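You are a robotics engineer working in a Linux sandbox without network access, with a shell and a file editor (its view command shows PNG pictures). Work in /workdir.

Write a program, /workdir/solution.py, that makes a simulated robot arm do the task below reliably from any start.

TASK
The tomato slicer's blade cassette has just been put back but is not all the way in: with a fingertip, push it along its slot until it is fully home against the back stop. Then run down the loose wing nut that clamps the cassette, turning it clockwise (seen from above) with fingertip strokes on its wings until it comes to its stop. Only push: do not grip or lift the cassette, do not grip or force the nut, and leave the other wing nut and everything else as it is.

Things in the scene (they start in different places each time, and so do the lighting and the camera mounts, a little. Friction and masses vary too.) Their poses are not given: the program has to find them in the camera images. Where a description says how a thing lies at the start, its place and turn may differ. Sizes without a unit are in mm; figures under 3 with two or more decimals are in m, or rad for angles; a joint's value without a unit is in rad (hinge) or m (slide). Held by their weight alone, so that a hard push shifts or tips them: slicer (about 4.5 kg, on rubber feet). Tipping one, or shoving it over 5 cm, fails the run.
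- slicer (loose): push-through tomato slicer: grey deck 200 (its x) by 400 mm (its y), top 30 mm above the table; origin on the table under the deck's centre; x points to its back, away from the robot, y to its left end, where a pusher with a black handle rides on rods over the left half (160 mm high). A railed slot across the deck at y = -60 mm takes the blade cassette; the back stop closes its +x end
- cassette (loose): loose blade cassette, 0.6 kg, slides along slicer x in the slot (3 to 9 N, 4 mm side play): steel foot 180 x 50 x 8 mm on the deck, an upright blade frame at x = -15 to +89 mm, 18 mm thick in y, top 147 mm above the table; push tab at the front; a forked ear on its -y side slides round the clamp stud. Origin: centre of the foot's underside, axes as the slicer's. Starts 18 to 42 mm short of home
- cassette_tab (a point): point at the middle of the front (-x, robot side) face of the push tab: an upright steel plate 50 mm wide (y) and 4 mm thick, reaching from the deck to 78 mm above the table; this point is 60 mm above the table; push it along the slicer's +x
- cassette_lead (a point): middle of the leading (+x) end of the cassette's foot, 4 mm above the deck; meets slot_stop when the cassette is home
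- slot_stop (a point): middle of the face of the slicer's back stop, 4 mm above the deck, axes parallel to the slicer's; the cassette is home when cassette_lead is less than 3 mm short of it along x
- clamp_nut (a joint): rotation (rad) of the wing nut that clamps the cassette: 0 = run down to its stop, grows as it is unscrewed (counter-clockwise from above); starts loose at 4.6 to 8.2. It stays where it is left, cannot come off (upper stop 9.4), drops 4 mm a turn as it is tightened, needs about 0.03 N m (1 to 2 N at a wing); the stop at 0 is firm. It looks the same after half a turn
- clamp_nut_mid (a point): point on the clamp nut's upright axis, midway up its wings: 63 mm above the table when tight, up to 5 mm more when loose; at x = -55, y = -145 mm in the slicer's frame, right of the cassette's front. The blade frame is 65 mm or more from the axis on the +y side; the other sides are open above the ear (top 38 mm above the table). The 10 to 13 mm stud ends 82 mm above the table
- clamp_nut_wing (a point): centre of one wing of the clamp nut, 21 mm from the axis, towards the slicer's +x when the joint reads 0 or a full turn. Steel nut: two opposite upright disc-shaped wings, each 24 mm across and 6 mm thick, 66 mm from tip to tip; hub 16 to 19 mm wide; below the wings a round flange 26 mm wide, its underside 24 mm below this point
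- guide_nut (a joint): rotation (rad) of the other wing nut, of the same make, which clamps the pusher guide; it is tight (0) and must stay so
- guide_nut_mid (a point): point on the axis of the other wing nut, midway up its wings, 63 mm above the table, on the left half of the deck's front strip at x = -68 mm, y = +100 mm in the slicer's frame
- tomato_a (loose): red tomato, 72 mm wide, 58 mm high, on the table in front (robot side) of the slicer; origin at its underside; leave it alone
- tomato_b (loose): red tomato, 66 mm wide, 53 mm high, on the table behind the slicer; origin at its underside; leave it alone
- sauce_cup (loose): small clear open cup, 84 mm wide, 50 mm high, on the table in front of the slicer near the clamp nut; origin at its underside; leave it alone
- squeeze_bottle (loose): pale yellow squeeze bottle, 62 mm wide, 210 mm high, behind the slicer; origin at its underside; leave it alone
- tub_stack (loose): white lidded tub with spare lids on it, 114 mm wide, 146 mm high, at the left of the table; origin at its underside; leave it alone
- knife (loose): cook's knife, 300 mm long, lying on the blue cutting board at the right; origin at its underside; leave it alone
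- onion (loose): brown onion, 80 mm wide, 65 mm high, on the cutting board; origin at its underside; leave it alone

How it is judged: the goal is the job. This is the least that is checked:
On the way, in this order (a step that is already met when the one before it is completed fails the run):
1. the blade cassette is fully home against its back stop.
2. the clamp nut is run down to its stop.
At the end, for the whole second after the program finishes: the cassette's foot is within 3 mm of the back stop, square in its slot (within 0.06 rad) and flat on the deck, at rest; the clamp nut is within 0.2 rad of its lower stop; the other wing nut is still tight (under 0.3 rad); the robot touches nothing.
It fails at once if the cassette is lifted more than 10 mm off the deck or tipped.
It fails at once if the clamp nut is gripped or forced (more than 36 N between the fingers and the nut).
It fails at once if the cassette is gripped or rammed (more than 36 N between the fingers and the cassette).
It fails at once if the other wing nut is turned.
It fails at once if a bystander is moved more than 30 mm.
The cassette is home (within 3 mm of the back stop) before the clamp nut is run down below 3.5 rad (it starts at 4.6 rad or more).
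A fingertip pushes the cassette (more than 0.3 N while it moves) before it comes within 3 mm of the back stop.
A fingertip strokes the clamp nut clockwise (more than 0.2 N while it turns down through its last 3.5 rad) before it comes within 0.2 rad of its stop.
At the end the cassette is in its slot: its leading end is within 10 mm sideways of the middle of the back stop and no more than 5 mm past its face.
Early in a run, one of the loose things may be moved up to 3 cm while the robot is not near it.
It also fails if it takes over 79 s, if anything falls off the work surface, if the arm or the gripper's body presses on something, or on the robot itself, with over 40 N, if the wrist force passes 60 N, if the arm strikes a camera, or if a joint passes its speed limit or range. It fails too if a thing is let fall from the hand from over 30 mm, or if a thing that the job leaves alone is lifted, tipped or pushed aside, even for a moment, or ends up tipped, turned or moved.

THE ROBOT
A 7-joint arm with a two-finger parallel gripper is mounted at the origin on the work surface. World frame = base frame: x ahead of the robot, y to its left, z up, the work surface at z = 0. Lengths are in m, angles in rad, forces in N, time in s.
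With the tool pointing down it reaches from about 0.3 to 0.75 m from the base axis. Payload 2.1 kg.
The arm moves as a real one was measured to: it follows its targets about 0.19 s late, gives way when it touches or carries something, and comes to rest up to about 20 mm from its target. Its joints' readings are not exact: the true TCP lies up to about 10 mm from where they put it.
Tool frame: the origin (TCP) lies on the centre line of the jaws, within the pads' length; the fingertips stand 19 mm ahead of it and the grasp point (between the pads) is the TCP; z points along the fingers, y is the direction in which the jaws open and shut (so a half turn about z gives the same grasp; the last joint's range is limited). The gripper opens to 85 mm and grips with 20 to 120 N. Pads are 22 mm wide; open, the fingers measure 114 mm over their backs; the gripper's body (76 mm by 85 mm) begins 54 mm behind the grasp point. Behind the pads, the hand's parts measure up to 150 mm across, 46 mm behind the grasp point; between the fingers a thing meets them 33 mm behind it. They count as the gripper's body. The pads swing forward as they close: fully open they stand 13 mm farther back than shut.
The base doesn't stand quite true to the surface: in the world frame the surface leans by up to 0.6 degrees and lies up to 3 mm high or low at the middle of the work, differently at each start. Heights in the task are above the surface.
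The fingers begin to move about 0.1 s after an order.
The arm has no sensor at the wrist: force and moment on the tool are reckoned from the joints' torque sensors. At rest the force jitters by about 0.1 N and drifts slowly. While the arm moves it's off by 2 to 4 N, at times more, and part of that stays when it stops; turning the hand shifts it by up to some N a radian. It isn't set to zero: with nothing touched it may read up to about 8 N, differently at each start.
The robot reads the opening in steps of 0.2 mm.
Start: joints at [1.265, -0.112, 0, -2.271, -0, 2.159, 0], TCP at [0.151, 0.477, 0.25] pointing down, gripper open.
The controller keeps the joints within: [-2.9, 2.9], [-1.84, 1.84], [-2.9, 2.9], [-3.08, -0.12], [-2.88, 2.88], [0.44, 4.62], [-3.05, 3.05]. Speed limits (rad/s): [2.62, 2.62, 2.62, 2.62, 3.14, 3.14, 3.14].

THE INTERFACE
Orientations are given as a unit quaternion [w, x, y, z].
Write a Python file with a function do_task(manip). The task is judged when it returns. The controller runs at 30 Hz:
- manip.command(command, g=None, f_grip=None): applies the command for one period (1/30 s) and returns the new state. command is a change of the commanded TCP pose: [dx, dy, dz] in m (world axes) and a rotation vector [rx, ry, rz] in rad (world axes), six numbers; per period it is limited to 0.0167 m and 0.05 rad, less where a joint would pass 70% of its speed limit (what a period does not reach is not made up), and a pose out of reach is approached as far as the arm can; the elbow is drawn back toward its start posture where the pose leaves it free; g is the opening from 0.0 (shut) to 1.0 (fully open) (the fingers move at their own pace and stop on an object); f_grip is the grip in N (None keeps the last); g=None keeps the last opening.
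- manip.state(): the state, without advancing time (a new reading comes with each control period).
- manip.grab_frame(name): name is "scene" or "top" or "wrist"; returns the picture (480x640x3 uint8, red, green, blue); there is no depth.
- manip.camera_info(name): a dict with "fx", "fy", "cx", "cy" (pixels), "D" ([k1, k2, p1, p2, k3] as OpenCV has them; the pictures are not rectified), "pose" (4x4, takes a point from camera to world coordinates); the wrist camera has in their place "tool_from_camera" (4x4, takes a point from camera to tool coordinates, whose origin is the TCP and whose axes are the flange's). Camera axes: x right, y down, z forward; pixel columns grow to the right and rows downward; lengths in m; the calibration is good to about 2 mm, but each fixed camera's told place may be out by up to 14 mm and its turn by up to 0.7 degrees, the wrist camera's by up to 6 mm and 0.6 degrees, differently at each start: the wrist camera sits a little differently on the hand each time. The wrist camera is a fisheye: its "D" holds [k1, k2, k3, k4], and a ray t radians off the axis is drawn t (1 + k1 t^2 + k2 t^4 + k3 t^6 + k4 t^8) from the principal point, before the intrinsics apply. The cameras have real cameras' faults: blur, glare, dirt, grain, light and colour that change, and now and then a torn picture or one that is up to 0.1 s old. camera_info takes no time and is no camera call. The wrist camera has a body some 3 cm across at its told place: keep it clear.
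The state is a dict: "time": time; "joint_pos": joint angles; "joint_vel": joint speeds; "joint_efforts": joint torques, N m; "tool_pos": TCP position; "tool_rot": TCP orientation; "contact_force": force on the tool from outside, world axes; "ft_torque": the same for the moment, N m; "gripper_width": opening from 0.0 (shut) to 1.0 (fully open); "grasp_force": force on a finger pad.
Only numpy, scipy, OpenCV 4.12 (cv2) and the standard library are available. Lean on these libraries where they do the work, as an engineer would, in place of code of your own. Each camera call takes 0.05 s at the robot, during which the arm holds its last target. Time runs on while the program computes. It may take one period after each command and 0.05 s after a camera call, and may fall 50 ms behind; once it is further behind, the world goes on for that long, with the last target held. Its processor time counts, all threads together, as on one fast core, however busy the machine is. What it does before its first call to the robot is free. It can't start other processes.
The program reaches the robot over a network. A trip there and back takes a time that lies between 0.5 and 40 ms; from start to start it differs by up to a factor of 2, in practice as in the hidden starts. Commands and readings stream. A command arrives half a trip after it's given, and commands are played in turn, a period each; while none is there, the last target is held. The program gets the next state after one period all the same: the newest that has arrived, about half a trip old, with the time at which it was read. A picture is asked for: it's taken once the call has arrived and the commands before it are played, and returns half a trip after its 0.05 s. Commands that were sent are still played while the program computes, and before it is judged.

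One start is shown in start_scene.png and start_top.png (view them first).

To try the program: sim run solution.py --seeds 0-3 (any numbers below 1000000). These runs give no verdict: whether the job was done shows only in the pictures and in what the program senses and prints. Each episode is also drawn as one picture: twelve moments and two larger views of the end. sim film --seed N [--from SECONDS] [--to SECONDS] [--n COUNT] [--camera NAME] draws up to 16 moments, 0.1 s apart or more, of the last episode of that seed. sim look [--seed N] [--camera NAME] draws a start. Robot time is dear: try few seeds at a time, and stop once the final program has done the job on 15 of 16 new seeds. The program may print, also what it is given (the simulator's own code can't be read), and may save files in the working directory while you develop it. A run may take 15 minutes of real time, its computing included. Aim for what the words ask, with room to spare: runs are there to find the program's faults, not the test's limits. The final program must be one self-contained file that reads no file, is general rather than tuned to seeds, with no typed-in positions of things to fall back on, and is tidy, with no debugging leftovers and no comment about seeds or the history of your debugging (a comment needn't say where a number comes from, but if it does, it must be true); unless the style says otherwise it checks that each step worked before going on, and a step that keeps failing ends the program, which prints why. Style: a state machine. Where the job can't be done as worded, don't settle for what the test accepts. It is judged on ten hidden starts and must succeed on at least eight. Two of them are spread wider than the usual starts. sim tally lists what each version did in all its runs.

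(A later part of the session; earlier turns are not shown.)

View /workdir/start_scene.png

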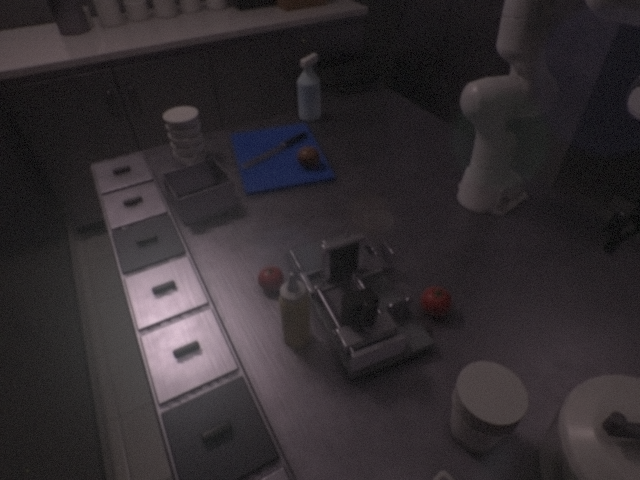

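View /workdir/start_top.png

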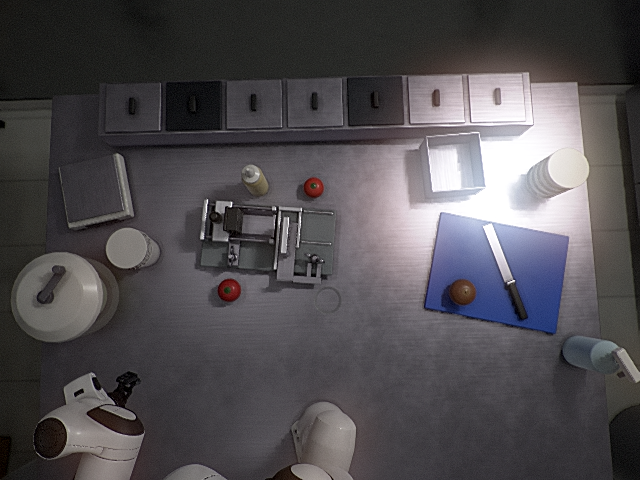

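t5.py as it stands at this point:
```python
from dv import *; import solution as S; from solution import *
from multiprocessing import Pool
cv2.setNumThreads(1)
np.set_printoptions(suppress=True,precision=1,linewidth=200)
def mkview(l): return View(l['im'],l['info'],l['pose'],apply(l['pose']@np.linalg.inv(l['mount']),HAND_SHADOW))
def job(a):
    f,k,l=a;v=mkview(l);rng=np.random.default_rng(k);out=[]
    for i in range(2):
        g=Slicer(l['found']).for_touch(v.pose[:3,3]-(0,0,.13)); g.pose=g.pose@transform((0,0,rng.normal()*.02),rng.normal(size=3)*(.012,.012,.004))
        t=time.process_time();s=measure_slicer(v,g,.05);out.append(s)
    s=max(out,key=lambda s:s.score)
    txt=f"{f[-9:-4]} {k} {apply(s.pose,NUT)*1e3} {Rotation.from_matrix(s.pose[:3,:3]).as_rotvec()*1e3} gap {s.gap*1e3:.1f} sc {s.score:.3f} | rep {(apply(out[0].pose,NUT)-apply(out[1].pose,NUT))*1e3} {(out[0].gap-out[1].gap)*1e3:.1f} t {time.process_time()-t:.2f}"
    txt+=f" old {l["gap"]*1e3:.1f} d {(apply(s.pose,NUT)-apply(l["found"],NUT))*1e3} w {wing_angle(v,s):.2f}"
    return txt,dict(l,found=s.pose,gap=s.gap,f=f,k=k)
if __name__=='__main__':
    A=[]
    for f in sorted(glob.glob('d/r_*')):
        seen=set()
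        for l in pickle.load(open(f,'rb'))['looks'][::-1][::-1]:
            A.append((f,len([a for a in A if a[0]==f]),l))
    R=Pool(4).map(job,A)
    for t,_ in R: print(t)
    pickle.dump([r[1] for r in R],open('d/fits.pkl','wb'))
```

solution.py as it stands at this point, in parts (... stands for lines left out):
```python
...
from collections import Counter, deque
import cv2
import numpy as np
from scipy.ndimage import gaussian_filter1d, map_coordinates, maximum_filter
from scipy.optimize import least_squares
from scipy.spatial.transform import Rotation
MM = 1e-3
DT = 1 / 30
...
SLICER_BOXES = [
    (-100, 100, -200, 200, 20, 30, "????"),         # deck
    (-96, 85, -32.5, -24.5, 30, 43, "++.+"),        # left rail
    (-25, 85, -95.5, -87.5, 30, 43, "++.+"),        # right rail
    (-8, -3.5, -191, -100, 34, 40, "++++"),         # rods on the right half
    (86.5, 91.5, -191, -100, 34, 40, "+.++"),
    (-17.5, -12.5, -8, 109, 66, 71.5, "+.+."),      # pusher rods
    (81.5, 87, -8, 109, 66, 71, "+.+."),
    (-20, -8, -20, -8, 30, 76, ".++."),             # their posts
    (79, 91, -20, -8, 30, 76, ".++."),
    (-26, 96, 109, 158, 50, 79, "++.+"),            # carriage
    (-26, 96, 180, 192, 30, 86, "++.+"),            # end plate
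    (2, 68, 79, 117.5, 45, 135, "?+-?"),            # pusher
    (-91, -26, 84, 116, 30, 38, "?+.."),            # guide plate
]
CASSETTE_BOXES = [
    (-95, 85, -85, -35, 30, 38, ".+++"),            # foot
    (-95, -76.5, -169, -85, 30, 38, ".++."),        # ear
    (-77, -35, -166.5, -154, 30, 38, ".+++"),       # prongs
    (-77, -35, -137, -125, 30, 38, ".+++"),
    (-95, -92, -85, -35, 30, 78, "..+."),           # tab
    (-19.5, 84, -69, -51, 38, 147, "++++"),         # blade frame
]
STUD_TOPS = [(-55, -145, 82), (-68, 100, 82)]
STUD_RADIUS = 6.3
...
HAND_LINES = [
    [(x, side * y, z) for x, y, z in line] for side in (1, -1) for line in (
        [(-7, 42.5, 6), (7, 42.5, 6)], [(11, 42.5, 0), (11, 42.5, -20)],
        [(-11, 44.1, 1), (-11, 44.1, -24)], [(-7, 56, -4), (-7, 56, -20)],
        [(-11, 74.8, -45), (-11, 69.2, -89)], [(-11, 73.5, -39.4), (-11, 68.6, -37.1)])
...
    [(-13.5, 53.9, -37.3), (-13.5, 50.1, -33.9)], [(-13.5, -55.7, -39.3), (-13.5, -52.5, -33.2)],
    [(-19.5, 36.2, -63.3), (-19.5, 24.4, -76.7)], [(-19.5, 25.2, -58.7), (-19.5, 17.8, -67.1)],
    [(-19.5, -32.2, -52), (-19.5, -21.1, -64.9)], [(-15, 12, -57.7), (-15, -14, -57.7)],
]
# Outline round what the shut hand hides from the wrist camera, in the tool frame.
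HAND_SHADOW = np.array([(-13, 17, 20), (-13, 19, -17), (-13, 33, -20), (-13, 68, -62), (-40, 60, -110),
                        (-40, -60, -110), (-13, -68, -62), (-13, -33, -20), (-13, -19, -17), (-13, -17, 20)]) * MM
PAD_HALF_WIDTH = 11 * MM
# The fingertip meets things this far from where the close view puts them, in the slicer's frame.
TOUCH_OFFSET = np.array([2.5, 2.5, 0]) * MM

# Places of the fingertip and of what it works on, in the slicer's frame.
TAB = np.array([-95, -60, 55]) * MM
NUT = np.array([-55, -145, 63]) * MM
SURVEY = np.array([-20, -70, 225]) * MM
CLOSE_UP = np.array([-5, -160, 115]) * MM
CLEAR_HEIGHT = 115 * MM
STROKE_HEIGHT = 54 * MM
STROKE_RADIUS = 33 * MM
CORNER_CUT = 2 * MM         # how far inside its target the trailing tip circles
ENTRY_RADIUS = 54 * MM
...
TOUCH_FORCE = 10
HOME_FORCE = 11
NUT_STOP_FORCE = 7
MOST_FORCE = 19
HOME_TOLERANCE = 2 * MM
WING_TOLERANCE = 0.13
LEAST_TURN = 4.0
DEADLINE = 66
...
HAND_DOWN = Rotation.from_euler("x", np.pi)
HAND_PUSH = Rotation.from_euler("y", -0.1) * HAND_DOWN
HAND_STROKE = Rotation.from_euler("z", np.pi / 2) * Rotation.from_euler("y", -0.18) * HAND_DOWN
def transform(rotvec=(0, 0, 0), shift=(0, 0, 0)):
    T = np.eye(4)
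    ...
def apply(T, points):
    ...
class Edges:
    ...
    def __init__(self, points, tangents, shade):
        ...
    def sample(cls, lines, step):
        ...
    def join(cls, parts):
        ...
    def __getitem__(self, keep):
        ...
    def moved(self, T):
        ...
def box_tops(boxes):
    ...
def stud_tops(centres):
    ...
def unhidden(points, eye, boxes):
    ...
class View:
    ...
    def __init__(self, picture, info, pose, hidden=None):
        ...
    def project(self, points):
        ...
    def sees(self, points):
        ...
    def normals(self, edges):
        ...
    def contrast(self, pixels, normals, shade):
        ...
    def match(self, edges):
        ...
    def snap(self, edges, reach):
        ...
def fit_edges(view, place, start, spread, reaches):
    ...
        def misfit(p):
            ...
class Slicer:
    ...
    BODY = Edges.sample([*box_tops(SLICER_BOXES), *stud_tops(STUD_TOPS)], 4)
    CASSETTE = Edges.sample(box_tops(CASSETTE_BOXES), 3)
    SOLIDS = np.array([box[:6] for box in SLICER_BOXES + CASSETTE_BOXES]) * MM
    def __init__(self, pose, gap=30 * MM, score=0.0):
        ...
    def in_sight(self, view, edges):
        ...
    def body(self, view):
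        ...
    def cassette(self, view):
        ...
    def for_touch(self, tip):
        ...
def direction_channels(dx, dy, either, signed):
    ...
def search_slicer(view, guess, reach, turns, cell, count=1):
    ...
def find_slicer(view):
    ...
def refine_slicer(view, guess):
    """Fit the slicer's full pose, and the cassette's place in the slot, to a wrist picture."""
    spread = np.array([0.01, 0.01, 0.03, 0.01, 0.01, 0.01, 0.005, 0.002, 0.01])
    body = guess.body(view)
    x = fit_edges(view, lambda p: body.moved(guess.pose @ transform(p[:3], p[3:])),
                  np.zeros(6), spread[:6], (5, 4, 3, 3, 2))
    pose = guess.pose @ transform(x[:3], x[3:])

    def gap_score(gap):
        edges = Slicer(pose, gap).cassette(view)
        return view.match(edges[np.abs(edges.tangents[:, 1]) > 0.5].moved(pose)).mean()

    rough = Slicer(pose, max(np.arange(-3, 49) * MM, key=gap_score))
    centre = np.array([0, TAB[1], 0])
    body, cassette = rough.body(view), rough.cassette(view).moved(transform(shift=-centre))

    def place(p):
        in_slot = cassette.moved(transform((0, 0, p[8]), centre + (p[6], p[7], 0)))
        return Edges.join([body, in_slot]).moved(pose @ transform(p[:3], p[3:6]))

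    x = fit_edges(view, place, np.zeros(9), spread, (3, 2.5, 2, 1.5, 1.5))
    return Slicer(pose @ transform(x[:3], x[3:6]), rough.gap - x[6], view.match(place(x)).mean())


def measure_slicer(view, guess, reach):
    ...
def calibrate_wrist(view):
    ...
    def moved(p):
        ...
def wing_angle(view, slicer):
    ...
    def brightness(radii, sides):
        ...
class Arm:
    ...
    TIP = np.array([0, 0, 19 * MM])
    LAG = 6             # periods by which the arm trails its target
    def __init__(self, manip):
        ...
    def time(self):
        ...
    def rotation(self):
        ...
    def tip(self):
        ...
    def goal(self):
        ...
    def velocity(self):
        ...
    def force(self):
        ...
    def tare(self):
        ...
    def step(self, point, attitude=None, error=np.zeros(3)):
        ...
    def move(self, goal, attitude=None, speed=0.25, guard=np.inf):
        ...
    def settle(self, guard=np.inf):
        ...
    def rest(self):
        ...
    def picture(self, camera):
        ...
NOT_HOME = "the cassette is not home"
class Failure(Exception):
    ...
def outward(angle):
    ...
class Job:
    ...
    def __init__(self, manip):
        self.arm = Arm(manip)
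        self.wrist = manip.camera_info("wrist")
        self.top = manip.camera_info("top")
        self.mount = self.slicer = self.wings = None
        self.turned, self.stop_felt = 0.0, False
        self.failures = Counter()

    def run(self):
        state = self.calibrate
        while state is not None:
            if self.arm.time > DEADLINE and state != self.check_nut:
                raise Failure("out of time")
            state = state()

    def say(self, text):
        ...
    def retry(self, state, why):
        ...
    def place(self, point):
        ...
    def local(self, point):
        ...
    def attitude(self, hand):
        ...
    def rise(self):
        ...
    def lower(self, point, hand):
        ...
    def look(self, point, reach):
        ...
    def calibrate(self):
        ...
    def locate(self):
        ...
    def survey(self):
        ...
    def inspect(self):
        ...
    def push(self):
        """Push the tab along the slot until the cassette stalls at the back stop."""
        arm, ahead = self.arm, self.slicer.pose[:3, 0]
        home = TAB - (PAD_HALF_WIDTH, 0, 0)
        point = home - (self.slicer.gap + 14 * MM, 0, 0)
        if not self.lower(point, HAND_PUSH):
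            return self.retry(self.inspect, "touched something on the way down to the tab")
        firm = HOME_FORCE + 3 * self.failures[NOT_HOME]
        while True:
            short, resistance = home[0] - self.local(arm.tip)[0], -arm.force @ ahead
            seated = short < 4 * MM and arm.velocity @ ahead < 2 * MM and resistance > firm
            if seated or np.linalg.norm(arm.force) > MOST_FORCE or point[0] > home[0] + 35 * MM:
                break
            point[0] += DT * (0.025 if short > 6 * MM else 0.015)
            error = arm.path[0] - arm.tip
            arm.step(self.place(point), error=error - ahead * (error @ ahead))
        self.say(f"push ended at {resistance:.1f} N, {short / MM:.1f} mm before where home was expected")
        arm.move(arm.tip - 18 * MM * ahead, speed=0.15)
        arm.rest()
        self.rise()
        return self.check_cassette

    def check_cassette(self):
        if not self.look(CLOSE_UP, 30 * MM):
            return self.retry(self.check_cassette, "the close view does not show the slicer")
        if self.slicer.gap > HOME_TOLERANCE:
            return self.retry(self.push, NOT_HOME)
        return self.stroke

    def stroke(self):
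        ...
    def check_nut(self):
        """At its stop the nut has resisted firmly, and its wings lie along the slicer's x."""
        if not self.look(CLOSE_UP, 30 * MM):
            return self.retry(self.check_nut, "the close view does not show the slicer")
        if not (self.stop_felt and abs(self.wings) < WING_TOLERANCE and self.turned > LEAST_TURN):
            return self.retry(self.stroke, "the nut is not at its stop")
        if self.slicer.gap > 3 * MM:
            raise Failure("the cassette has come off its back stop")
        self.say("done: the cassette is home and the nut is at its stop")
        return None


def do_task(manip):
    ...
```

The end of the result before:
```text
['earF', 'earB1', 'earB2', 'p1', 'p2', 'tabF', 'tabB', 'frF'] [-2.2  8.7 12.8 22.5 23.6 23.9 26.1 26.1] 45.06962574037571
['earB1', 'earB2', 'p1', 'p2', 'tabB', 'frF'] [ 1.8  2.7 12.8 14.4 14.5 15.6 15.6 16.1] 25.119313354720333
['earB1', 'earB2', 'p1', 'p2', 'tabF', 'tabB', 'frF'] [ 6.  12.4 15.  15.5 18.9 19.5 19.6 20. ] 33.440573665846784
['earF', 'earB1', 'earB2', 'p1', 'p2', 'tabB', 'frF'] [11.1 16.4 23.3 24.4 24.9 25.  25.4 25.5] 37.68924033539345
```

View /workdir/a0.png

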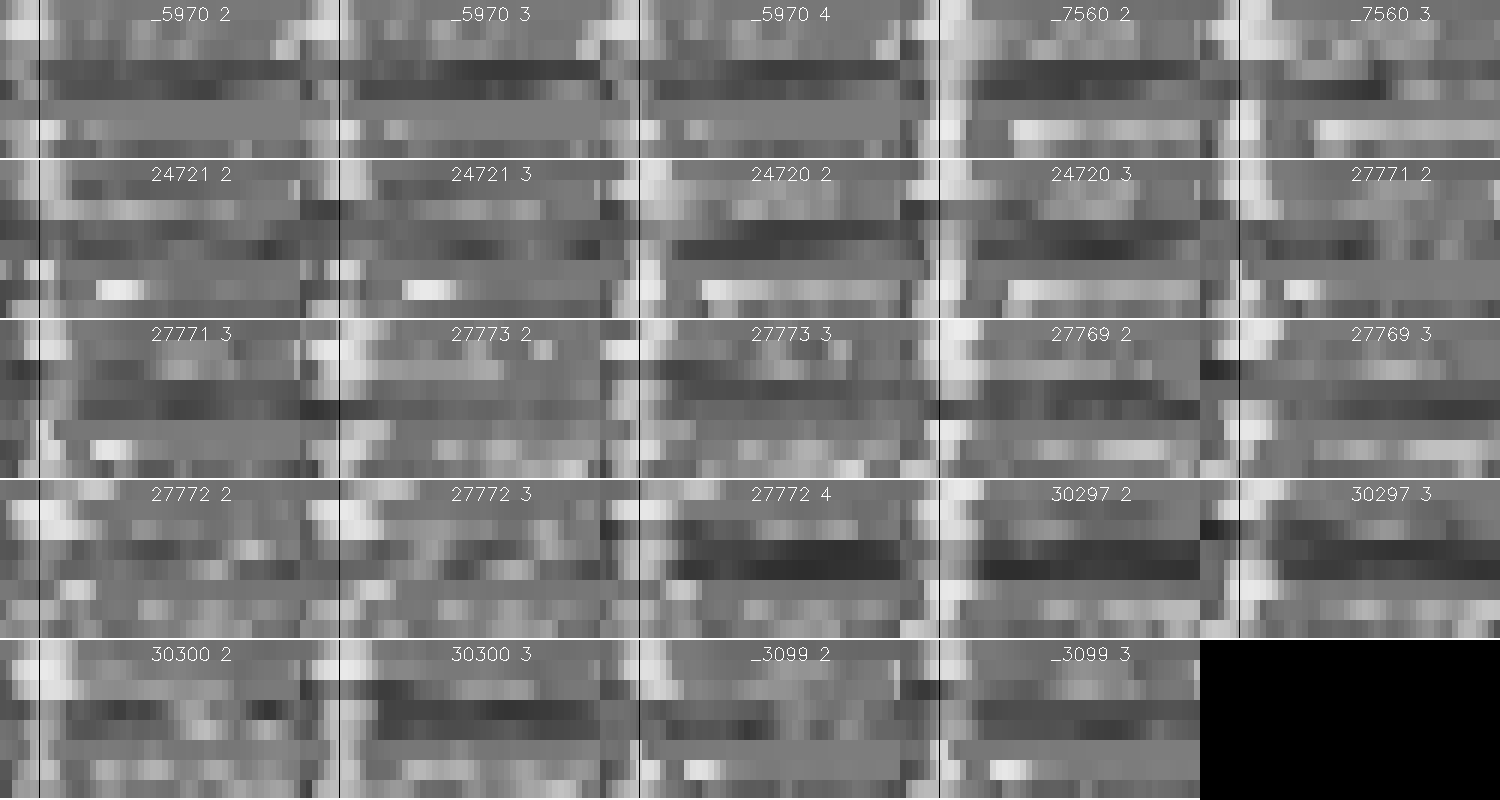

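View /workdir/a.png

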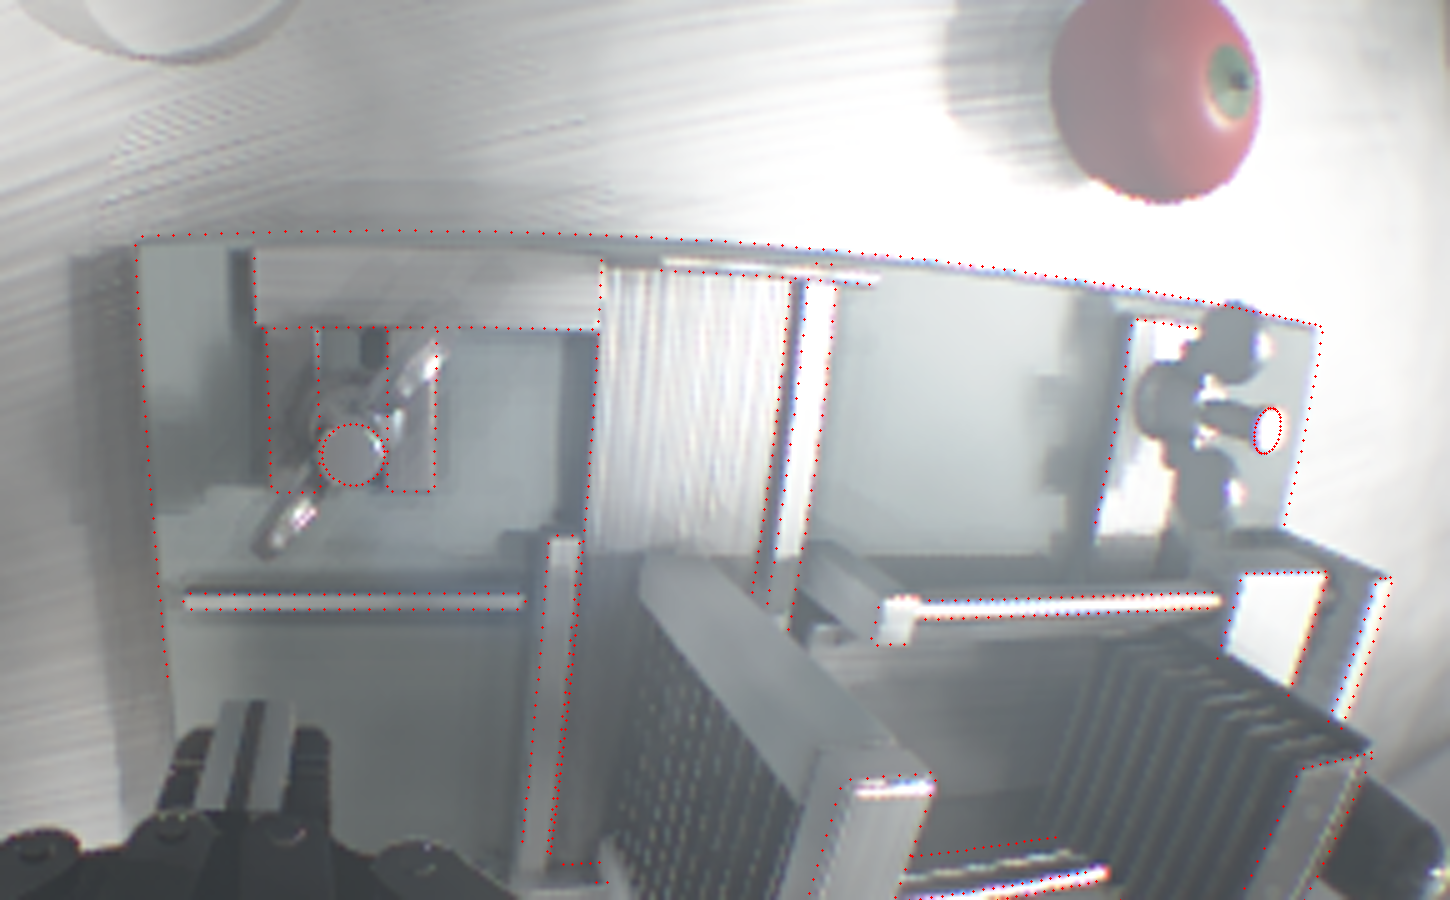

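```bash
cd /workdir; sed -i "s/^for sel in (names,.*/for sel in ([n for n in names if n[:3]!='tab'],[n for n in names if n!='tabF']):/" t8.py; python3 t8.py; python3 - <<'E'
s=open('solution.py').read()
s=s.replace('30, 38, ".++."),        # ear','30, 38, "+++."),        # ear')
s=s.replace('''        self.turned, self.stop_felt = 0.0, False
''','''        self.pushes_home, self.turned, self.stop_felt = 0, 0.0, False
''')
s=s.replace('''        self.say(f"push ended at {resistance:.1f} N, {short / MM:.1f} mm before where home was expected")
''','''        self.pushes_home += bool(seated and abs(short) < 1.5 * MM)
        self.say(f"push ended at {resistance:.1f} N, {short / MM:.1f} mm short of home by touch")
''')
s=s.replace('''    def check_cassette(self):
''','''    def check_cassette(self):
        """Home is seen in the picture or, failing that, has been felt at the right place twice."""
''').replace('if self.slicer.gap > HOME_TOLERANCE:','if self.slicer.gap > HOME_TOLERANCE and self.pushes_home < 2:')
s=s.replace('''            raise Failure("the cassette has come off its back stop")''','''            return self.retry(self.check_nut, "the cassette no longer looks home")''')
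s=s.replace("if self.arm.time > DEADLINE and state != self.check_nut:","if self.arm.time > DEADLINE + (8 if state == self.check_nut else 0):")
open('solution.py','w').write(s)
E
OMP_NUM_THREADS=1 OPENBLAS_NUM_THREADS=1 python3 t5.py | sed 's/\] *\[[^]]*\] gap/] gap/' | awk '{for(i=1;i<=NF;i++){if($i=="gap")g=$(i+1);if($i=="old")o=$(i+1)}; printf "%s/%s:%s(%s) ",$1,$2,g,o}'
```

```text
['earF', 'earB1', 'earB2', 'p1', 'p2', 'frF'] [ 3.8  4.2  8.8 12.2 13.6 14.1 14.8 16.2] 25.019399075480163
['earF', 'earB1', 'earB2', 'p1', 'p2', 'tabB', 'frF'] [11.1 16.4 23.3 24.4 24.9 25.  25.4 25.5] 37.68924033539345
_5970/0:22.0(26.6) _5970/1:22.7(26.6) _5970/2:-0.0(5.0) _5970/3:-0.2(5.2) _5970/4:-0.1(5.1) _7560/0:33.5(29.3) _7560/1:34.8(28.9) _7560/2:0.7(-4.2) _7560/3:0.7(0.4) _7560/4:1.5(0.5) _7560/5:1.6(1.0) _9351/0:39.9(40.0) _9351/1:40.2(40.3) _9351/2:40.3(40.4) _9357/0:34.7(35.6) _9357/1:35.9(34.8) _9357/2:36.0(34.5) _9350/0:27.3(27.6) _9350/1:27.6(28.7) _9350/2:28.1(29.5) _9352/0:27.0(28.8) _9352/1:28.5(27.4) _9352/2:28.0(27.7) 12278/0:17.7(19.0) 12278/1:19.3(16.5) 12278/2:18.9(16.6) 12281/0:29.6(30.1) 12281/1:29.8(29.7) 12281/2:29.8(29.6) 12284/0:20.4(22.0) 12284/1:20.8(19.1) 12284/2:21.3(19.2) 12288/0:23.9(25.6) 12288/1:24.9(23.2) 12288/2:24.8(23.4) 15102/0:29.0(27.2) 15102/1:30.3(25.2) 15102/2:29.8(24.5) 15209/0:37.4(38.3) 15209/1:38.5(37.1) 15209/2:38.8(37.1) 15311/0:33.2(31.8) 15311/1:34.0(30.0) 15311/2:34.1(31.4) 15314/0:39.6(36.9) 15314/1:40.2(42.1) 15314/2:40.0(41.7) 24721/0:27.4(27.5) 24721/1:28.0(28.4) 24721/2:0.6(0.2) 24721/3:0.7(0.4) 24720/0:33.6(33.3) 24720/1:35.0(34.5) 24720/2:0.7(0.6) 24720/3:0.6(0.6) 27771/0:34.8(34.8) 27771/1:36.5(36.5) 27771/2:0.6(0.8) 27771/3:0.8(0.6) 27773/0:17.3(17.6) 27773/1:19.0(18.9) 27773/2:-0.2(0.2) 27773/3:-0.1(-0.0) 27769/0:39.7(39.8) 27769/1:40.1(40.0) 27769/2:0.8(0.6) 27769/3:0.7(0.5) 27772/0:26.7(27.1) 27772/1:27.9(27.8) 27772/2:-0.0(3.9) 27772/3:0.0(0.1) 27772/4:-0.0(0.0) 30297/0:29.4(29.8) 30297/1:29.7(29.5) 30297/2:0.8(0.5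) 30297/3:0.6(0.5) 30300/0:20.5(20.7) 30300/1:21.3(21.3) 30300/2:0.3(0.2) 30300/3:0.4(0.3) _3099/0:34.8(34.8) _3099/1:36.5(36.5) _3099/2:0.6(0.8) _3099/3:0.8(0.5)
```

```bash
cd /workdir; python3 - <<'E'
s=open('solution.py').read()
s=s.replace('point = home - (self.slicer.gap + 14 * MM, 0, 0)','point = home - (max(self.slicer.gap, WIDEST_GAP) + 12 * MM, 0, 0)')
s=s.replace('PAD_HALF_WIDTH = 11 * MM\n','PAD_HALF_WIDTH = 11 * MM\nWIDEST_GAP = 42 * MM\n').replace('np.arange(-3, 49) * MM','np.arange(-3, 55) * MM')
open('solution.py','w').write(s)
E
cat solution.py; python3 -m pyflakes solution.py
```

```text
"""Push the slicer's blade cassette home, then run its clamp nut down, with the shut fingertips.

The top camera gives the slicer's rough place. The wrist camera, first calibrated on the
outline of the open fingers, gives its exact pose, the cassette's gap and the nut's angle.
Pushes and strokes end on force, and each is checked with the wrist camera afterwards.
"""
from collections import Counter, deque

import cv2
import numpy as np
from scipy.ndimage import gaussian_filter1d, map_coordinates, maximum_filter
from scipy.optimize import least_squares
from scipy.spatial.transform import Rotation

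MM = 1e-3
DT = 1 / 30

# Shapes, in mm. A box is (x0, x1, y0, y1, z0, z1) in the slicer's frame with the cassette home,
# followed by how its top compares with what lies beyond its front, right, back and left edges:
# "+" brighter, "-" darker, "?" either, "." edge not used.
SLICER_BOXES = [
    (-100, 100, -200, 200, 20, 30, "????"),         # deck
    (-96, 85, -32.5, -24.5, 30, 43, "++.+"),        # left rail
    (-25, 85, -95.5, -87.5, 30, 43, "++.+"),        # right rail
    (-8, -3.5, -191, -100, 34, 40, "++++"),         # rods on the right half
    (86.5, 91.5, -191, -100, 34, 40, "+.++"),
    (-17.5, -12.5, -8, 109, 66, 71.5, "+.+."),      # pusher rods
    (81.5, 87, -8, 109, 66, 71, "+.+."),
    (-20, -8, -20, -8, 30, 76, ".++."),             # their posts
    (79, 91, -20, -8, 30, 76, ".++."),
    (-26, 96, 109, 158, 50, 79, "++.+"),            # carriage
    (-26, 96, 180, 192, 30, 86, "++.+"),            # end plate
    (2, 68, 79, 117.5, 45, 135, "?+-?"),            # pusher
    (-91, -26, 84, 116, 30, 38, "?+.."),            # guide plate
]
CASSETTE_BOXES = [
    (-95, 85, -85, -35, 30, 38, ".+++"),            # foot
    (-95, -76.5, -169, -85, 30, 38, "+++."),        # ear
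    (-77, -35, -166.5, -154, 30, 38, ".+++"),       # prongs
    (-77, -35, -137, -125, 30, 38, ".+++"),
    (-95, -92, -85, -35, 30, 78, "..+."),           # tab
    (-19.5, 84, -69, -51, 38, 147, "++++"),         # blade frame
]
STUD_TOPS = [(-55, -145, 82), (-68, 100, 82)]
STUD_RADIUS = 6.3
# Edges of the open hand as the wrist camera sees them, in the tool frame.
HAND_LINES = [
    [(x, side * y, z) for x, y, z in line] for side in (1, -1) for line in (
        [(-7, 42.5, 6), (7, 42.5, 6)], [(11, 42.5, 0), (11, 42.5, -20)],
        [(-11, 44.1, 1), (-11, 44.1, -24)], [(-7, 56, -4), (-7, 56, -20)],
        [(-11, 74.8, -45), (-11, 69.2, -89)], [(-11, 73.5, -39.4), (-11, 68.6, -37.1)])
] + [
    [(-13.5, 53.9, -37.3), (-13.5, 50.1, -33.9)], [(-13.5, -55.7, -39.3), (-13.5, -52.5, -33.2)],
    [(-19.5, 36.2, -63.3), (-19.5, 24.4, -76.7)], [(-19.5, 25.2, -58.7), (-19.5, 17.8, -67.1)],
    [(-19.5, -32.2, -52), (-19.5, -21.1, -64.9)], [(-15, 12, -57.7), (-15, -14, -57.7)],
]
# Outline round what the shut hand hides from the wrist camera, in the tool frame.
HAND_SHADOW = np.array([(-13, 17, 20), (-13, 19, -17), (-13, 33, -20), (-13, 68, -62), (-40, 60, -110),
                        (-40, -60, -110), (-13, -68, -62), (-13, -33, -20), (-13, -19, -17), (-13, -17, 20)]) * MM
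PAD_HALF_WIDTH = 11 * MM
WIDEST_GAP = 42 * MM
# The fingertip meets things this far from where the close view puts them, in the slicer's frame.
TOUCH_OFFSET = np.array([2.5, 2.5, 0]) * MM

# Places of the fingertip and of what it works on, in the slicer's frame.
TAB = np.array([-95, -60, 55]) * MM
NUT = np.array([-55, -145, 63]) * MM
SURVEY = np.array([-20, -70, 225]) * MM
CLOSE_UP = np.array([-5, -160, 115]) * MM
CLEAR_HEIGHT = 115 * MM
STROKE_HEIGHT = 54 * MM
STROKE_RADIUS = 33 * MM
CORNER_CUT = 2 * MM         # how far inside its target the trailing tip circles
ENTRY_RADIUS = 54 * MM

# Forces (N), tolerances and the time (s) after which no more is attempted.
TOUCH_FORCE = 10
HOME_FORCE = 11
NUT_STOP_FORCE = 7
MOST_FORCE = 19
HOME_TOLERANCE = 2 * MM
WING_TOLERANCE = 0.13
LEAST_TURN = 4.0
DEADLINE = 66

# The hand's attitudes in the slicer's frame. It leans back when pushing, so that the tip
# leads, and turns side-on and leans away from the blade frame when stroking.
HAND_DOWN = Rotation.from_euler("x", np.pi)
HAND_PUSH = Rotation.from_euler("y", -0.1) * HAND_DOWN
HAND_STROKE = Rotation.from_euler("z", np.pi / 2) * Rotation.from_euler("y", -0.18) * HAND_DOWN


# ---------------------------------------------------------------- seeing

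def transform(rotvec=(0, 0, 0), shift=(0, 0, 0)):
    T = np.eye(4)
    T[:3, :3] = Rotation.from_rotvec(rotvec).as_matrix()
    T[:3, 3] = shift
    return T


def apply(T, points):
    return points @ T[:3, :3].T + T[:3, 3]


class Edges:
    """Points (m) on edges, the edges' directions there, and which side is brighter.

    Shade is +1 if the side left of the direction, seen from above, is brighter, -1 if it is
    darker, and 0 if it may be either.
    """

    def __init__(self, points, tangents, shade):
        self.points, self.tangents, self.shade = points, tangents, shade

    @classmethod
    def sample(cls, lines, step):
        """From (start, end, shade) lines in mm, a point every step mm."""
        parts = []
        for a, b, shade in lines:
            span = np.subtract(b, a)
            length = np.linalg.norm(span)
            n = max(1, round(length / step))
            points = (a + np.outer((np.arange(n) + 0.5) / n, span)) * MM
            parts.append(cls(points, np.tile(span / length, (n, 1)), np.full(n, shade)))
        return cls.join(parts)

    @classmethod
    def join(cls, parts):
        return cls(*(np.concatenate(field) for field in zip(*((e.points, e.tangents, e.shade) for e in parts))))

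    def __getitem__(self, keep):
        return Edges(self.points[keep], self.tangents[keep], self.shade[keep])

    def moved(self, T):
        return Edges(apply(T, self.points), self.tangents @ T[:3, :3].T, self.shade)


def box_tops(boxes):
    for x0, x1, y0, y1, _, z, marks in boxes:
        corners = [(x0, y1, z), (x0, y0, z), (x1, y0, z), (x1, y1, z), (x0, y1, z)]
        for a, b, mark in zip(corners, corners[1:], marks):
            if mark != ".":
                yield a, b, "-?+".index(mark) - 1


def stud_tops(centres):
    turn = np.linspace(0, 2 * np.pi, 33)
    for centre in centres:
        rim = centre + STUD_RADIUS * np.c_[np.cos(turn), np.sin(turn), 0 * turn]
        yield from ((a, b, 1) for a, b in zip(rim, rim[1:]))


def unhidden(points, eye, boxes):
    """Which points have a line of sight to the eye that passes through none of the boxes."""
    lo, hi = boxes[:, None, 0::2] + 0.5 * MM, boxes[:, None, 1::2] - 0.5 * MM
    ray = eye - points + 1e-12
    a, b = (lo - points) / ray, (hi - points) / ray
    enter, leave = np.minimum(a, b).max(2), np.maximum(a, b).min(2)
    return ~((enter < leave) & (leave > 0) & (enter < 1)).any(0)


class View:
    """A picture with its camera's lens and pose, prepared for edge matching."""

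    def __init__(self, picture, info, pose, hidden=None):
        self.picture = picture
        self.info, self.pose = info, pose
        self.grey = cv2.cvtColor(picture, cv2.COLOR_RGB2GRAY).astype(np.float32)
        smooth = cv2.GaussianBlur(self.grey, (0, 0), 0.7)
        self.gx = cv2.Scharr(smooth, cv2.CV_32F, 1, 0) / 32
        self.gy = cv2.Scharr(smooth, cv2.CV_32F, 0, 1) / 32
        self.knee = max(1.5, np.percentile(np.hypot(self.gx, self.gy)[120:360:2, 160:480:2], 75))
        self.free = np.ones(self.grey.shape, np.uint8)
        if hidden is not None:
            cv2.fillPoly(self.free, [self.project(hidden).round().astype(np.int32)], 0)

    def project(self, points):
        info = self.info
        local = (points - self.pose[:3, 3]) @ self.pose[:3, :3]
        K = np.array([[info["fx"], 0, info["cx"]], [0, info["fy"], info["cy"]], [0, 0, 1]])
        D = np.asarray(info["D"], float)
        flat = local[:, None, :2] / np.maximum(local[:, None, 2:], 1e-3)
        if "tool_from_camera" in info:
            return cv2.fisheye.distortPoints(np.ascontiguousarray(flat), K, D)[:, 0]
        return cv2.projectPoints(local, np.zeros(3), np.zeros(3), K, D)[0][:, 0]

    def sees(self, points):
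        return map_coordinates(self.free, self.project(points).T[::-1], order=0) > 0

    def normals(self, edges):
        """Pixels of the edges' points, and the unit normals there, pointing to the edges' left."""
        pixels = self.project(edges.points)
        along = self.project(edges.points + MM * edges.tangents) - pixels
        along /= np.linalg.norm(along, axis=1, keepdims=True) + 1e-9
        return pixels, along[:, ::-1] * (1, -1)

    def contrast(self, pixels, normals, shade):
        """How much the picture looks like such an edge at each pixel (-1 to 1), and the slope across it."""
        where = np.moveaxis(pixels, -1, 0)[::-1]
        gx, gy = (map_coordinates(g, where, order=1) for g in (self.gx, self.gy))
        across = gx * normals[..., 0] + gy * normals[..., 1]
        across = np.where(shade == 0, np.abs(across), np.maximum(across * shade, 0))
        along = np.abs(gy * normals[..., 0] - gx * normals[..., 1])
        return (across - along) / (np.hypot(gx, gy) + self.knee), across

    def match(self, edges):
        return self.contrast(*self.normals(edges), edges.shade)[0]

    def snap(self, edges, reach):
        """The picture's edge nearest to each point, within reach pixels: its pixel, its normal and a weight."""
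        pixels, normals = self.normals(edges)
        offsets = np.arange(-reach - 0.25, reach + 0.3, 0.25)
        profiles = pixels[:, None] + offsets[:, None] * normals[:, None]
        strength, slope = self.contrast(profiles, normals[:, None], edges.shade[:, None])
        peak = (slope[:, 1:-1] >= slope[:, :-2]) & (slope[:, 1:-1] > slope[:, 2:])
        merit = peak * np.maximum(strength[:, 1:-1], 0) * np.exp(-(offsets[1:-1] / reach) ** 2)
        return pixels + offsets[1:-1][merit.argmax(1), None] * normals, normals, merit.max(1)


def fit_edges(view, place, start, spread, reaches):
    """Adjust parameters until the edges place(parameters) lie on the picture's edges.

    spread says how far each parameter may plausibly lie from zero.
    """
    x = np.array(start, float)
    for reach in reaches:
        targets, normals, weights = view.snap(place(x), reach)

        def misfit(p):
            miss = ((view.project(place(p).points) - targets) * normals).sum(1)
            tamed = miss / np.sqrt(1 + np.abs(miss) / (0.3 * reach))
            return np.r_[np.sqrt(weights) * tamed, p / spread]

        x = least_squares(misfit, x, x_scale=spread, max_nfev=3).x
    return x


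class Slicer:
    """Where the slicer stands, how far its cassette is from home, and how well that matched a picture."""

    BODY = Edges.sample([*box_tops(SLICER_BOXES), *stud_tops(STUD_TOPS)], 4)
    CASSETTE = Edges.sample(box_tops(CASSETTE_BOXES), 3)
    SOLIDS = np.array([box[:6] for box in SLICER_BOXES + CASSETTE_BOXES]) * MM

    def __init__(self, pose, gap=30 * MM, score=0.0):
        self.pose, self.gap, self.score = pose, gap, score

    def in_sight(self, view, edges):
        solids = self.SOLIDS.copy()
        solids[len(SLICER_BOXES):, :2] -= self.gap
        eye = apply(np.linalg.inv(self.pose), view.pose[:3, 3])
        return edges[unhidden(edges.points, eye, solids) & view.sees(apply(self.pose, edges.points))]

    def body(self, view):
        return self.in_sight(view, self.BODY)

    def cassette(self, view):
        return self.in_sight(view, self.CASSETTE.moved(transform(shift=(-self.gap, 0, 0))))

    def for_touch(self, tip):
        """As the fingertip will find it: turned level about the tip, since the hand's attitude reads a little off."""
        upright = transform(np.cross(self.pose[:3, 2], (0, 0, 1)), tip) @ transform(shift=-tip)
        return Slicer(upright @ self.pose @ transform(shift=TOUCH_OFFSET), self.gap, self.score)


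def direction_channels(dx, dy, either, signed):
    """A unit direction in four channels: two that are the same for its opposite and two that are not."""
    return np.stack([(dx * dx - dy * dy) * either, 2 * dx * dy * either, dx * signed, dy * signed], -1)


def search_slicer(view, guess, reach, turns, cell, count=1):
    """Slide and turn the slicer's edges over the picture, laid flat at the height of the rails.

    Returns the count best places that differ from one another.
    """
    level, middle = 40 * MM, round(0.26 / cell)
    xs, ys = (np.arange(-middle - round(r / cell), middle + round(r / cell) + 1) * cell for r in reach)
    grid = np.stack(np.broadcast_arrays(xs[:, None], ys, level), -1)
    pixels = view.project(apply(guess.pose, grid.reshape(-1, 3))).reshape(len(xs), -1, 2).astype(np.float32)
    dx, dy = np.gradient(cv2.GaussianBlur(cv2.remap(view.grey, pixels, None, cv2.INTER_LINEAR), (0, 0), 0.7))
    slope = np.hypot(dx, dy) + 1e-6
    weight = slope / (slope + np.percentile(slope, 80) + 0.5) * cv2.remap(view.free, pixels, None, cv2.INTER_NEAREST)
    field = direction_channels(dy / slope, -dx / slope, weight, weight).astype(np.float32)
    field = cv2.GaussianBlur(field, (0, 0), 0.7) - cv2.GaussianBlur(field, (0, 0), 6)

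    edges = Edges.join([guess.body(view), guess.cassette(view)])
    eye = apply(np.linalg.inv(guess.pose), view.pose[:3, 3])
    scores = []
    for turn in turns:
        turned = edges.moved(transform((0, 0, turn)))
        rays = turned.points - eye
        spots = ((eye + rays * (level - eye[2]) / rays[:, 2:])[:, :2] / cell).round().astype(int) + middle
        inside = ((spots >= 0) & (spots <= 2 * middle)).all(1)
        channels = direction_channels(*turned.tangents.T[:2], turned.shade == 0, turned.shade)
        template = np.zeros((2 * middle + 1, 2 * middle + 1, 4), np.float32)
        np.add.at(template, tuple(spots[inside].T), channels[inside])
        scores.append(cv2.matchTemplate(field, template, cv2.TM_CCORR) / len(spots))
    scores = np.array(scores)
    peaks = np.argwhere(scores == maximum_filter(scores, 3))
    peaks = peaks[np.argsort(-scores[tuple(peaks.T)])[:count]]
    return [Slicer(guess.pose @ transform((0, 0, turns[k]), (xs[i + middle], ys[j + middle], 0)), guess.gap, scores[k, i, j])
            for k, i, j in peaks]


def find_slicer(view):
    """The slicer's rough place, searched for over the whole of the arm's reach."""
    middle = Slicer(transform(shift=(0.55, 0, 0)))
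    rough, = search_slicer(view, middle, (0.22, 0.42), np.arange(-0.9, 0.91, 0.05), 4 * MM)
    return search_slicer(view, rough, (0.03, 0.03), np.arange(-0.06, 0.061, 0.015), 2.5 * MM)[0]


def refine_slicer(view, guess):
    """Fit the slicer's full pose, and the cassette's place in the slot, to a wrist picture."""
    spread = np.array([0.01, 0.01, 0.03, 0.01, 0.01, 0.01, 0.005, 0.002, 0.01])
    body = guess.body(view)
    x = fit_edges(view, lambda p: body.moved(guess.pose @ transform(p[:3], p[3:])),
                  np.zeros(6), spread[:6], (5, 4, 3, 3, 2))
    pose = guess.pose @ transform(x[:3], x[3:])

    def gap_score(gap):
        edges = Slicer(pose, gap).cassette(view)
< truncated lines 323-330 >
...    in_slot = cassette.moved(transform((0, 0, p[8]), centre + (p[6], p[7], 0)))
        return Edges.join([body, in_slot]).moved(pose @ transform(p[:3], p[3:6]))

    x = fit_edges(view, place, np.zeros(9), spread, (3, 2.5, 2, 1.5, 1.5))
    return Slicer(pose @ transform(x[:3], x[3:6]), rough.gap - x[6], view.match(place(x)).mean())


def measure_slicer(view, guess, reach):
    """The best of several fits started from likely places within reach of the guess."""
    guess, = search_slicer(view, guess, (reach, reach), np.arange(-0.15, 0.151, 0.025), 3 * MM)
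    starts = search_slicer(view, guess, (15 * MM, 15 * MM), np.arange(-0.03, 0.031, 0.015), 2 * MM, count=3)
    best = max((refine_slicer(view, start) for start in starts), key=lambda s: s.score)
    return refine_slicer(view, best)


def calibrate_wrist(view):
    """The wrist camera's true pose on the hand, from a view (in the tool frame) of the open fingers."""
    hand = Edges.sample([(a, b, 0) for a, b in HAND_LINES], 1.5)
    eye = view.pose[:3, 3]

    def moved(p):
        return transform(p[:3], p[3:] + eye) @ transform(shift=-eye)

    shifts = np.mgrid[-7:8, -7:8, -8:9:2].reshape(3, -1).T * MM
    shifts = shifts[np.linalg.norm(shifts, axis=1) < 8.5 * MM]
    sparse = hand[::2]
    trials = Edges.join([Edges(sparse.points + shift, sparse.tangents, sparse.shade) for shift in shifts])
    shift = shifts[view.match(trials).reshape(len(shifts), -1).mean(1).argmax()]
    x = fit_edges(view, lambda p: hand.moved(moved(p)), np.r_[0, 0, 0, shift],
                  np.repeat([0.003, 0.01], 3), (2.5, 2, 1.5, 1.5))
    return np.linalg.inv(moved(x)) @ view.pose, view.match(hand.moved(moved(x))).mean()


def wing_angle(view, slicer):
    """Direction of the clamp nut's wings from the slicer's x, within a quarter turn either way.

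    Seen from above, the crest of each wing is a highlight, brighter than its flanks and its ends.
    """
    angles = np.linspace(-np.pi / 2, 3 * np.pi / 2, 240, endpoint=False)

    def brightness(radii, sides):
        radius, side = (grid.ravel() for grid in np.meshgrid(radii, sides))
        patch = np.c_[radius, side, 2 + np.sqrt(12 ** 2 - (radius - 21) ** 2)] * MM
        points = np.vstack([apply(transform((0, 0, angle), NUT), patch) for angle in angles])
        pixels = view.project(apply(slicer.pose, points))
        return map_coordinates(view.grey, pixels.T[::-1], order=1).reshape(len(angles), -1).mean(1)

    middle = np.arange(18, 25)
    crest = brightness(middle, (-1, 0, 1))
    flanks = [brightness(middle, (sign * 3.5, sign * 4.5)) for sign in (1, -1)]
    ends = [brightness(radii, (-1, 0, 1)) for radii in ((13, 14, 15), (28, 29, 30))]
    rise = np.array([crest - other for other in flanks + ends])
    scores = (rise / (np.abs(rise) + 15)).reshape(8, -1).mean(0)
    return angles[gaussian_filter1d(scores, 1.5, mode="wrap").argmax()]


# ---------------------------------------------------------------- moving

class Arm:
    """Steers the shut fingertip, trimming out the arm's sag and friction from its readings."""

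    TIP = np.array([0, 0, 19 * MM])
    LAG = 6             # periods by which the arm trails its target

    def __init__(self, manip):
        self.manip = manip
        self.state = manip.state()
        self.sent = self.state["tool_pos"].copy()
        self.attitude = self.rotation
        self.path = deque([self.tip], maxlen=self.LAG)
        self.tips = deque([self.tip], maxlen=9)
        self.forces = deque([self.state["contact_force"]], maxlen=3)
        self.trim, self.nudge = np.zeros(3), np.zeros(3)
        self.tare()

    @property
    def time(self):
        return self.state["time"]

    @property
    def rotation(self):
        return Rotation.from_quat(np.roll(self.state["tool_rot"], -1))

    @property
    def tip(self):
        return self.state["tool_pos"] + self.rotation.apply(self.TIP)

    @property
    def goal(self):
        return self.path[-1]

    @property
    def velocity(self):
        return (self.tips[-1] - self.tips[0]) / (DT * (self.tips.maxlen - 1))

    @property
    def force(self):
        return np.mean(self.forces, axis=0) - self.zero

    def tare(self):
        self.zero = np.mean(self.forces, axis=0)

    def step(self, point, attitude=None, error=np.zeros(3)):
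        """One period towards point; error is the miss to work against."""
        attitude = self.attitude if attitude is None else attitude
        self.trim = np.clip(self.trim + 1.2 * DT * error, -15 * MM, 15 * MM)
        self.nudge += 0.3 * (0.7 * error - self.nudge)
        target = point + self.trim + self.nudge - attitude.apply(self.TIP)
        change = np.r_[target - self.sent, (attitude * self.attitude.inv()).as_rotvec()]
        self.state = self.manip.command(change, g=0.0, f_grip=30)
        self.sent, self.attitude = target, attitude
        self.path.append(point)
        self.tips.append(self.tip)
        self.forces.append(self.state["contact_force"])

    def move(self, goal, attitude=None, speed=0.25, guard=np.inf):
        """Glide to goal; stop and return False on feeling more than guard (N)."""
        start, first = self.goal, self.attitude
        turn = np.zeros(3) if attitude is None else (attitude * first.inv()).as_rotvec()
        seconds = 1.5 * max(np.linalg.norm(goal - start) / speed, np.linalg.norm(turn) / 1.3, 0.25)
        for u in np.linspace(0, 1, int(seconds / DT) + 1)[1:]:
            u = u * u * (3 - 2 * u)
            self.step(start + u * (goal - start), Rotation.from_rotvec(u * turn) * first)
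            if np.linalg.norm(self.force) > guard:
                return False
        return True

    def settle(self, guard=np.inf):
        """Work the tip onto its goal, for a second at most; False on feeling more than guard (N)."""
        for i in range(self.LAG + 30):
            error = self.goal - self.tip
            if np.linalg.norm(self.force) > guard:
                return False
            if i >= self.LAG and np.linalg.norm(error) < 3 * MM:
                break
            self.step(self.goal, error=error * (i >= self.LAG))
        return True

    def rest(self):
        """Hold the target until the arm is still."""
        for i in range(40):
            self.step(self.goal)
            if i >= self.LAG and np.linalg.norm(self.velocity) < 3 * MM:
                break

    def picture(self, camera):
        """The median of three frames, which removes tears and much of the grain."""
        a, b, c = (self.manip.grab_frame(camera) for _ in range(3))
        return np.maximum(np.minimum(a, b), np.minimum(np.maximum(a, b), c))


# ---------------------------------------------------------------- the job

NOT_HOME = "the cassette is not home"


class Failure(Exception):
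    """The job cannot go on."""


def outward(angle):
    return np.array([np.cos(angle), np.sin(angle), 0.0])


class Job:
    """The state machine: each state is a method that returns the next one, or None when done."""

    def __init__(self, manip):
        self.arm = Arm(manip)
        self.wrist = manip.camera_info("wrist")
        self.top = manip.camera_info("top")
        self.mount = self.slicer = self.wings = None
        self.pushes_home, self.turned, self.stop_felt = 0, 0.0, False
        self.failures = Counter()

    def run(self):
        state = self.calibrate
        while state is not None:
            if self.arm.time > DEADLINE + (8 if state == self.check_nut else 0):
                raise Failure("out of time")
            state = state()

    def say(self, text):
        print(f"{self.arm.time:5.1f} s: {text}")

    def retry(self, state, why):
        self.say(why)
        self.failures[why] += 1
        if self.failures[why] >= 3:
            raise Failure(why)
        return state

    def place(self, point):
        return apply(self.slicer.pose, np.asarray(point))

    def local(self, point):
        return apply(np.linalg.inv(self.slicer.pose), point)

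    def attitude(self, hand):
        return Rotation.from_matrix(self.slicer.pose[:3, :3]) * hand

    def rise(self):
        self.arm.move(self.place((*self.local(self.arm.goal)[:2], CLEAR_HEIGHT)), speed=0.15)
        self.arm.rest()

    def lower(self, point, hand):
        """Bring the fingertip straight down to point; rise again and return False if it touches anything."""
        arm = self.arm
        arm.move(self.place((*point[:2], CLEAR_HEIGHT)), self.attitude(hand))
        arm.rest()
        arm.tare()
        if arm.move(self.place(point), speed=0.07, guard=TOUCH_FORCE) and arm.settle(guard=TOUCH_FORCE):
            arm.tare()
            return True
        self.rise()
        return False

    def look(self, point, reach):
        """Measure the slicer from point, searching within reach of where it is thought to be."""
        arm = self.arm
        arm.move(self.place(point), self.attitude(HAND_DOWN), speed=0.35)
        arm.rest()
        tool = transform(arm.rotation.as_rotvec(), arm.state["tool_pos"])
        view = View(arm.picture("wrist"), self.wrist, tool @ self.mount, apply(tool, HAND_SHADOW))
        found = measure_slicer(view, self.slicer, reach)
        if found.score < 0.25:
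            return False
        self.wings = wing_angle(view, found)
        self.slicer = found.for_touch(arm.tip)
        self.say(f"slicer match {found.score:.2f}, cassette gap {found.gap / MM:.1f} mm, wings at {self.wings:.2f} rad")
        return True

    # The states, in their usual order.

    def calibrate(self):
        view = View(self.arm.picture("wrist"), self.wrist, self.wrist["tool_from_camera"])
        self.mount, score = calibrate_wrist(view)
        if score < 0.4:
            return self.retry(self.calibrate, "the wrist camera does not show the fingers")
        return self.locate

    def locate(self):
        self.slicer = find_slicer(View(self.arm.picture("top"), self.top, self.top["pose"]))
        if self.slicer.score < 0.17:
            return self.retry(self.locate, "the top camera does not show the slicer")
        return self.survey

    def survey(self):
        if not self.look(SURVEY, 90 * MM):
            return self.retry(self.survey, "the wrist camera does not show the slicer")
        return self.inspect

    def inspect(self):
        if not self.look(CLOSE_UP, 40 * MM):
            return self.retry(self.survey, "the close view does not show the slicer")
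        return self.push

    def push(self):
        """Push the tab along the slot until the cassette stalls at the back stop."""
        arm, ahead = self.arm, self.slicer.pose[:3, 0]
        home = TAB - (PAD_HALF_WIDTH, 0, 0)
        point = home - (max(self.slicer.gap, WIDEST_GAP) + 12 * MM, 0, 0)
        if not self.lower(point, HAND_PUSH):
            return self.retry(self.inspect, "touched something on the way down to the tab")
        firm = HOME_FORCE + 3 * self.failures[NOT_HOME]
        while True:
            short, resistance = home[0] - self.local(arm.tip)[0], -arm.force @ ahead
            seated = short < 4 * MM and arm.velocity @ ahead < 2 * MM and resistance > firm
            if seated or np.linalg.norm(arm.force) > MOST_FORCE or point[0] > home[0] + 35 * MM:
                break
            point[0] += DT * (0.025 if short > 6 * MM else 0.015)
            error = arm.path[0] - arm.tip
            arm.step(self.place(point), error=error - ahead * (error @ ahead))
        self.pushes_home += bool(seated and abs(short) < 1.5 * MM)
        self.say(f"push ended at {resistance:.1f} N, {short / MM:.1f} mm short of home by touch")
        arm.move(arm.tip - 18 * MM * ahead, speed=0.15)
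        arm.rest()
        self.rise()
        return self.check_cassette

    def check_cassette(self):
        """Home is seen in the picture or, failing that, has been felt at the right place twice."""
        if not self.look(CLOSE_UP, 30 * MM):
            return self.retry(self.check_cassette, "the close view does not show the slicer")
        if self.slicer.gap > HOME_TOLERANCE and self.pushes_home < 2:
            return self.retry(self.push, NOT_HOME)
        return self.stroke

    def stroke(self):
        """Spiral in between the wings and stroke the one ahead clockwise until it will go no further."""
        arm, axes = self.arm, self.slicer.pose[:3, :3]
        centre = np.array([*NUT[:2], STROKE_HEIGHT])
        first = angle = reached = self.wings - np.pi / 2
        if not self.lower(centre + ENTRY_RADIUS * outward(first), HAND_STROKE):
            return self.retry(self.check_cassette, "touched something on the way down beside the nut")
        radii = deque([ENTRY_RADIUS], maxlen=Arm.LAG)
        loads = deque([0.0], maxlen=75)
        self.stop_felt = False
        while first - angle < 11.5 and arm.time < DEADLINE + 4:
            offset = self.local(arm.tip) - centre
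            reached += (np.arctan2(offset[1], offset[0]) - reached + np.pi) % (2 * np.pi) - np.pi

            # A target that has run well ahead of the tip goes on along the tangent, not round towards the hub.
            bearing = max(angle, reached - 0.4)
            forward = outward(bearing - np.pi / 2)
            loads.append(-arm.force @ axes @ forward)
            self.stop_felt = loads[-1] - np.median(loads) > NUT_STOP_FORCE and np.linalg.norm(arm.velocity) < 8 * MM
            if self.stop_felt or np.linalg.norm(arm.force) > MOST_FORCE or bearing - angle > 1.2:
                break
            radii.append(max(STROKE_RADIUS, radii[-1] - 0.025 * DT))
            angle -= DT * (0.7 if radii[-1] == STROKE_RADIUS else 0.2)
            point = centre + (radii[-1] + CORNER_CUT) * (outward(bearing) + (bearing - angle) * forward)
            error = (radii[0] - np.hypot(*offset[:2])) * outward(reached) - (0, 0, offset[2])
            arm.step(self.place(point), error=axes @ error)

        # The tip sweeps about a radian before it meets the wing.
        self.turned += max(0.0, first - reached - 1.0)
        self.say(f"stroke ended at {loads[-1]:.1f} N, nut turned about {self.turned:.1f} rad")
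        arm.move(self.place(centre + STROKE_RADIUS * outward(reached + 0.45)), speed=0.15)
        arm.rest()
        self.rise()
        return self.check_nut

    def check_nut(self):
        """At its stop the nut has resisted firmly, and its wings lie along the slicer's x."""
        if not self.look(CLOSE_UP, 30 * MM):
            return self.retry(self.check_nut, "the close view does not show the slicer")
        if not (self.stop_felt and abs(self.wings) < WING_TOLERANCE and self.turned > LEAST_TURN):
            return self.retry(self.stroke, "the nut is not at its stop")
        if self.slicer.gap > 3 * MM:
            return self.retry(self.check_nut, "the cassette no longer looks home")
        self.say("done: the cassette is home and the nut is at its stop")
        return None


def do_task(manip):
    job = Job(manip)
    try:
        job.run()
    except Failure as why:
        print(f"Giving up: {why}")
```

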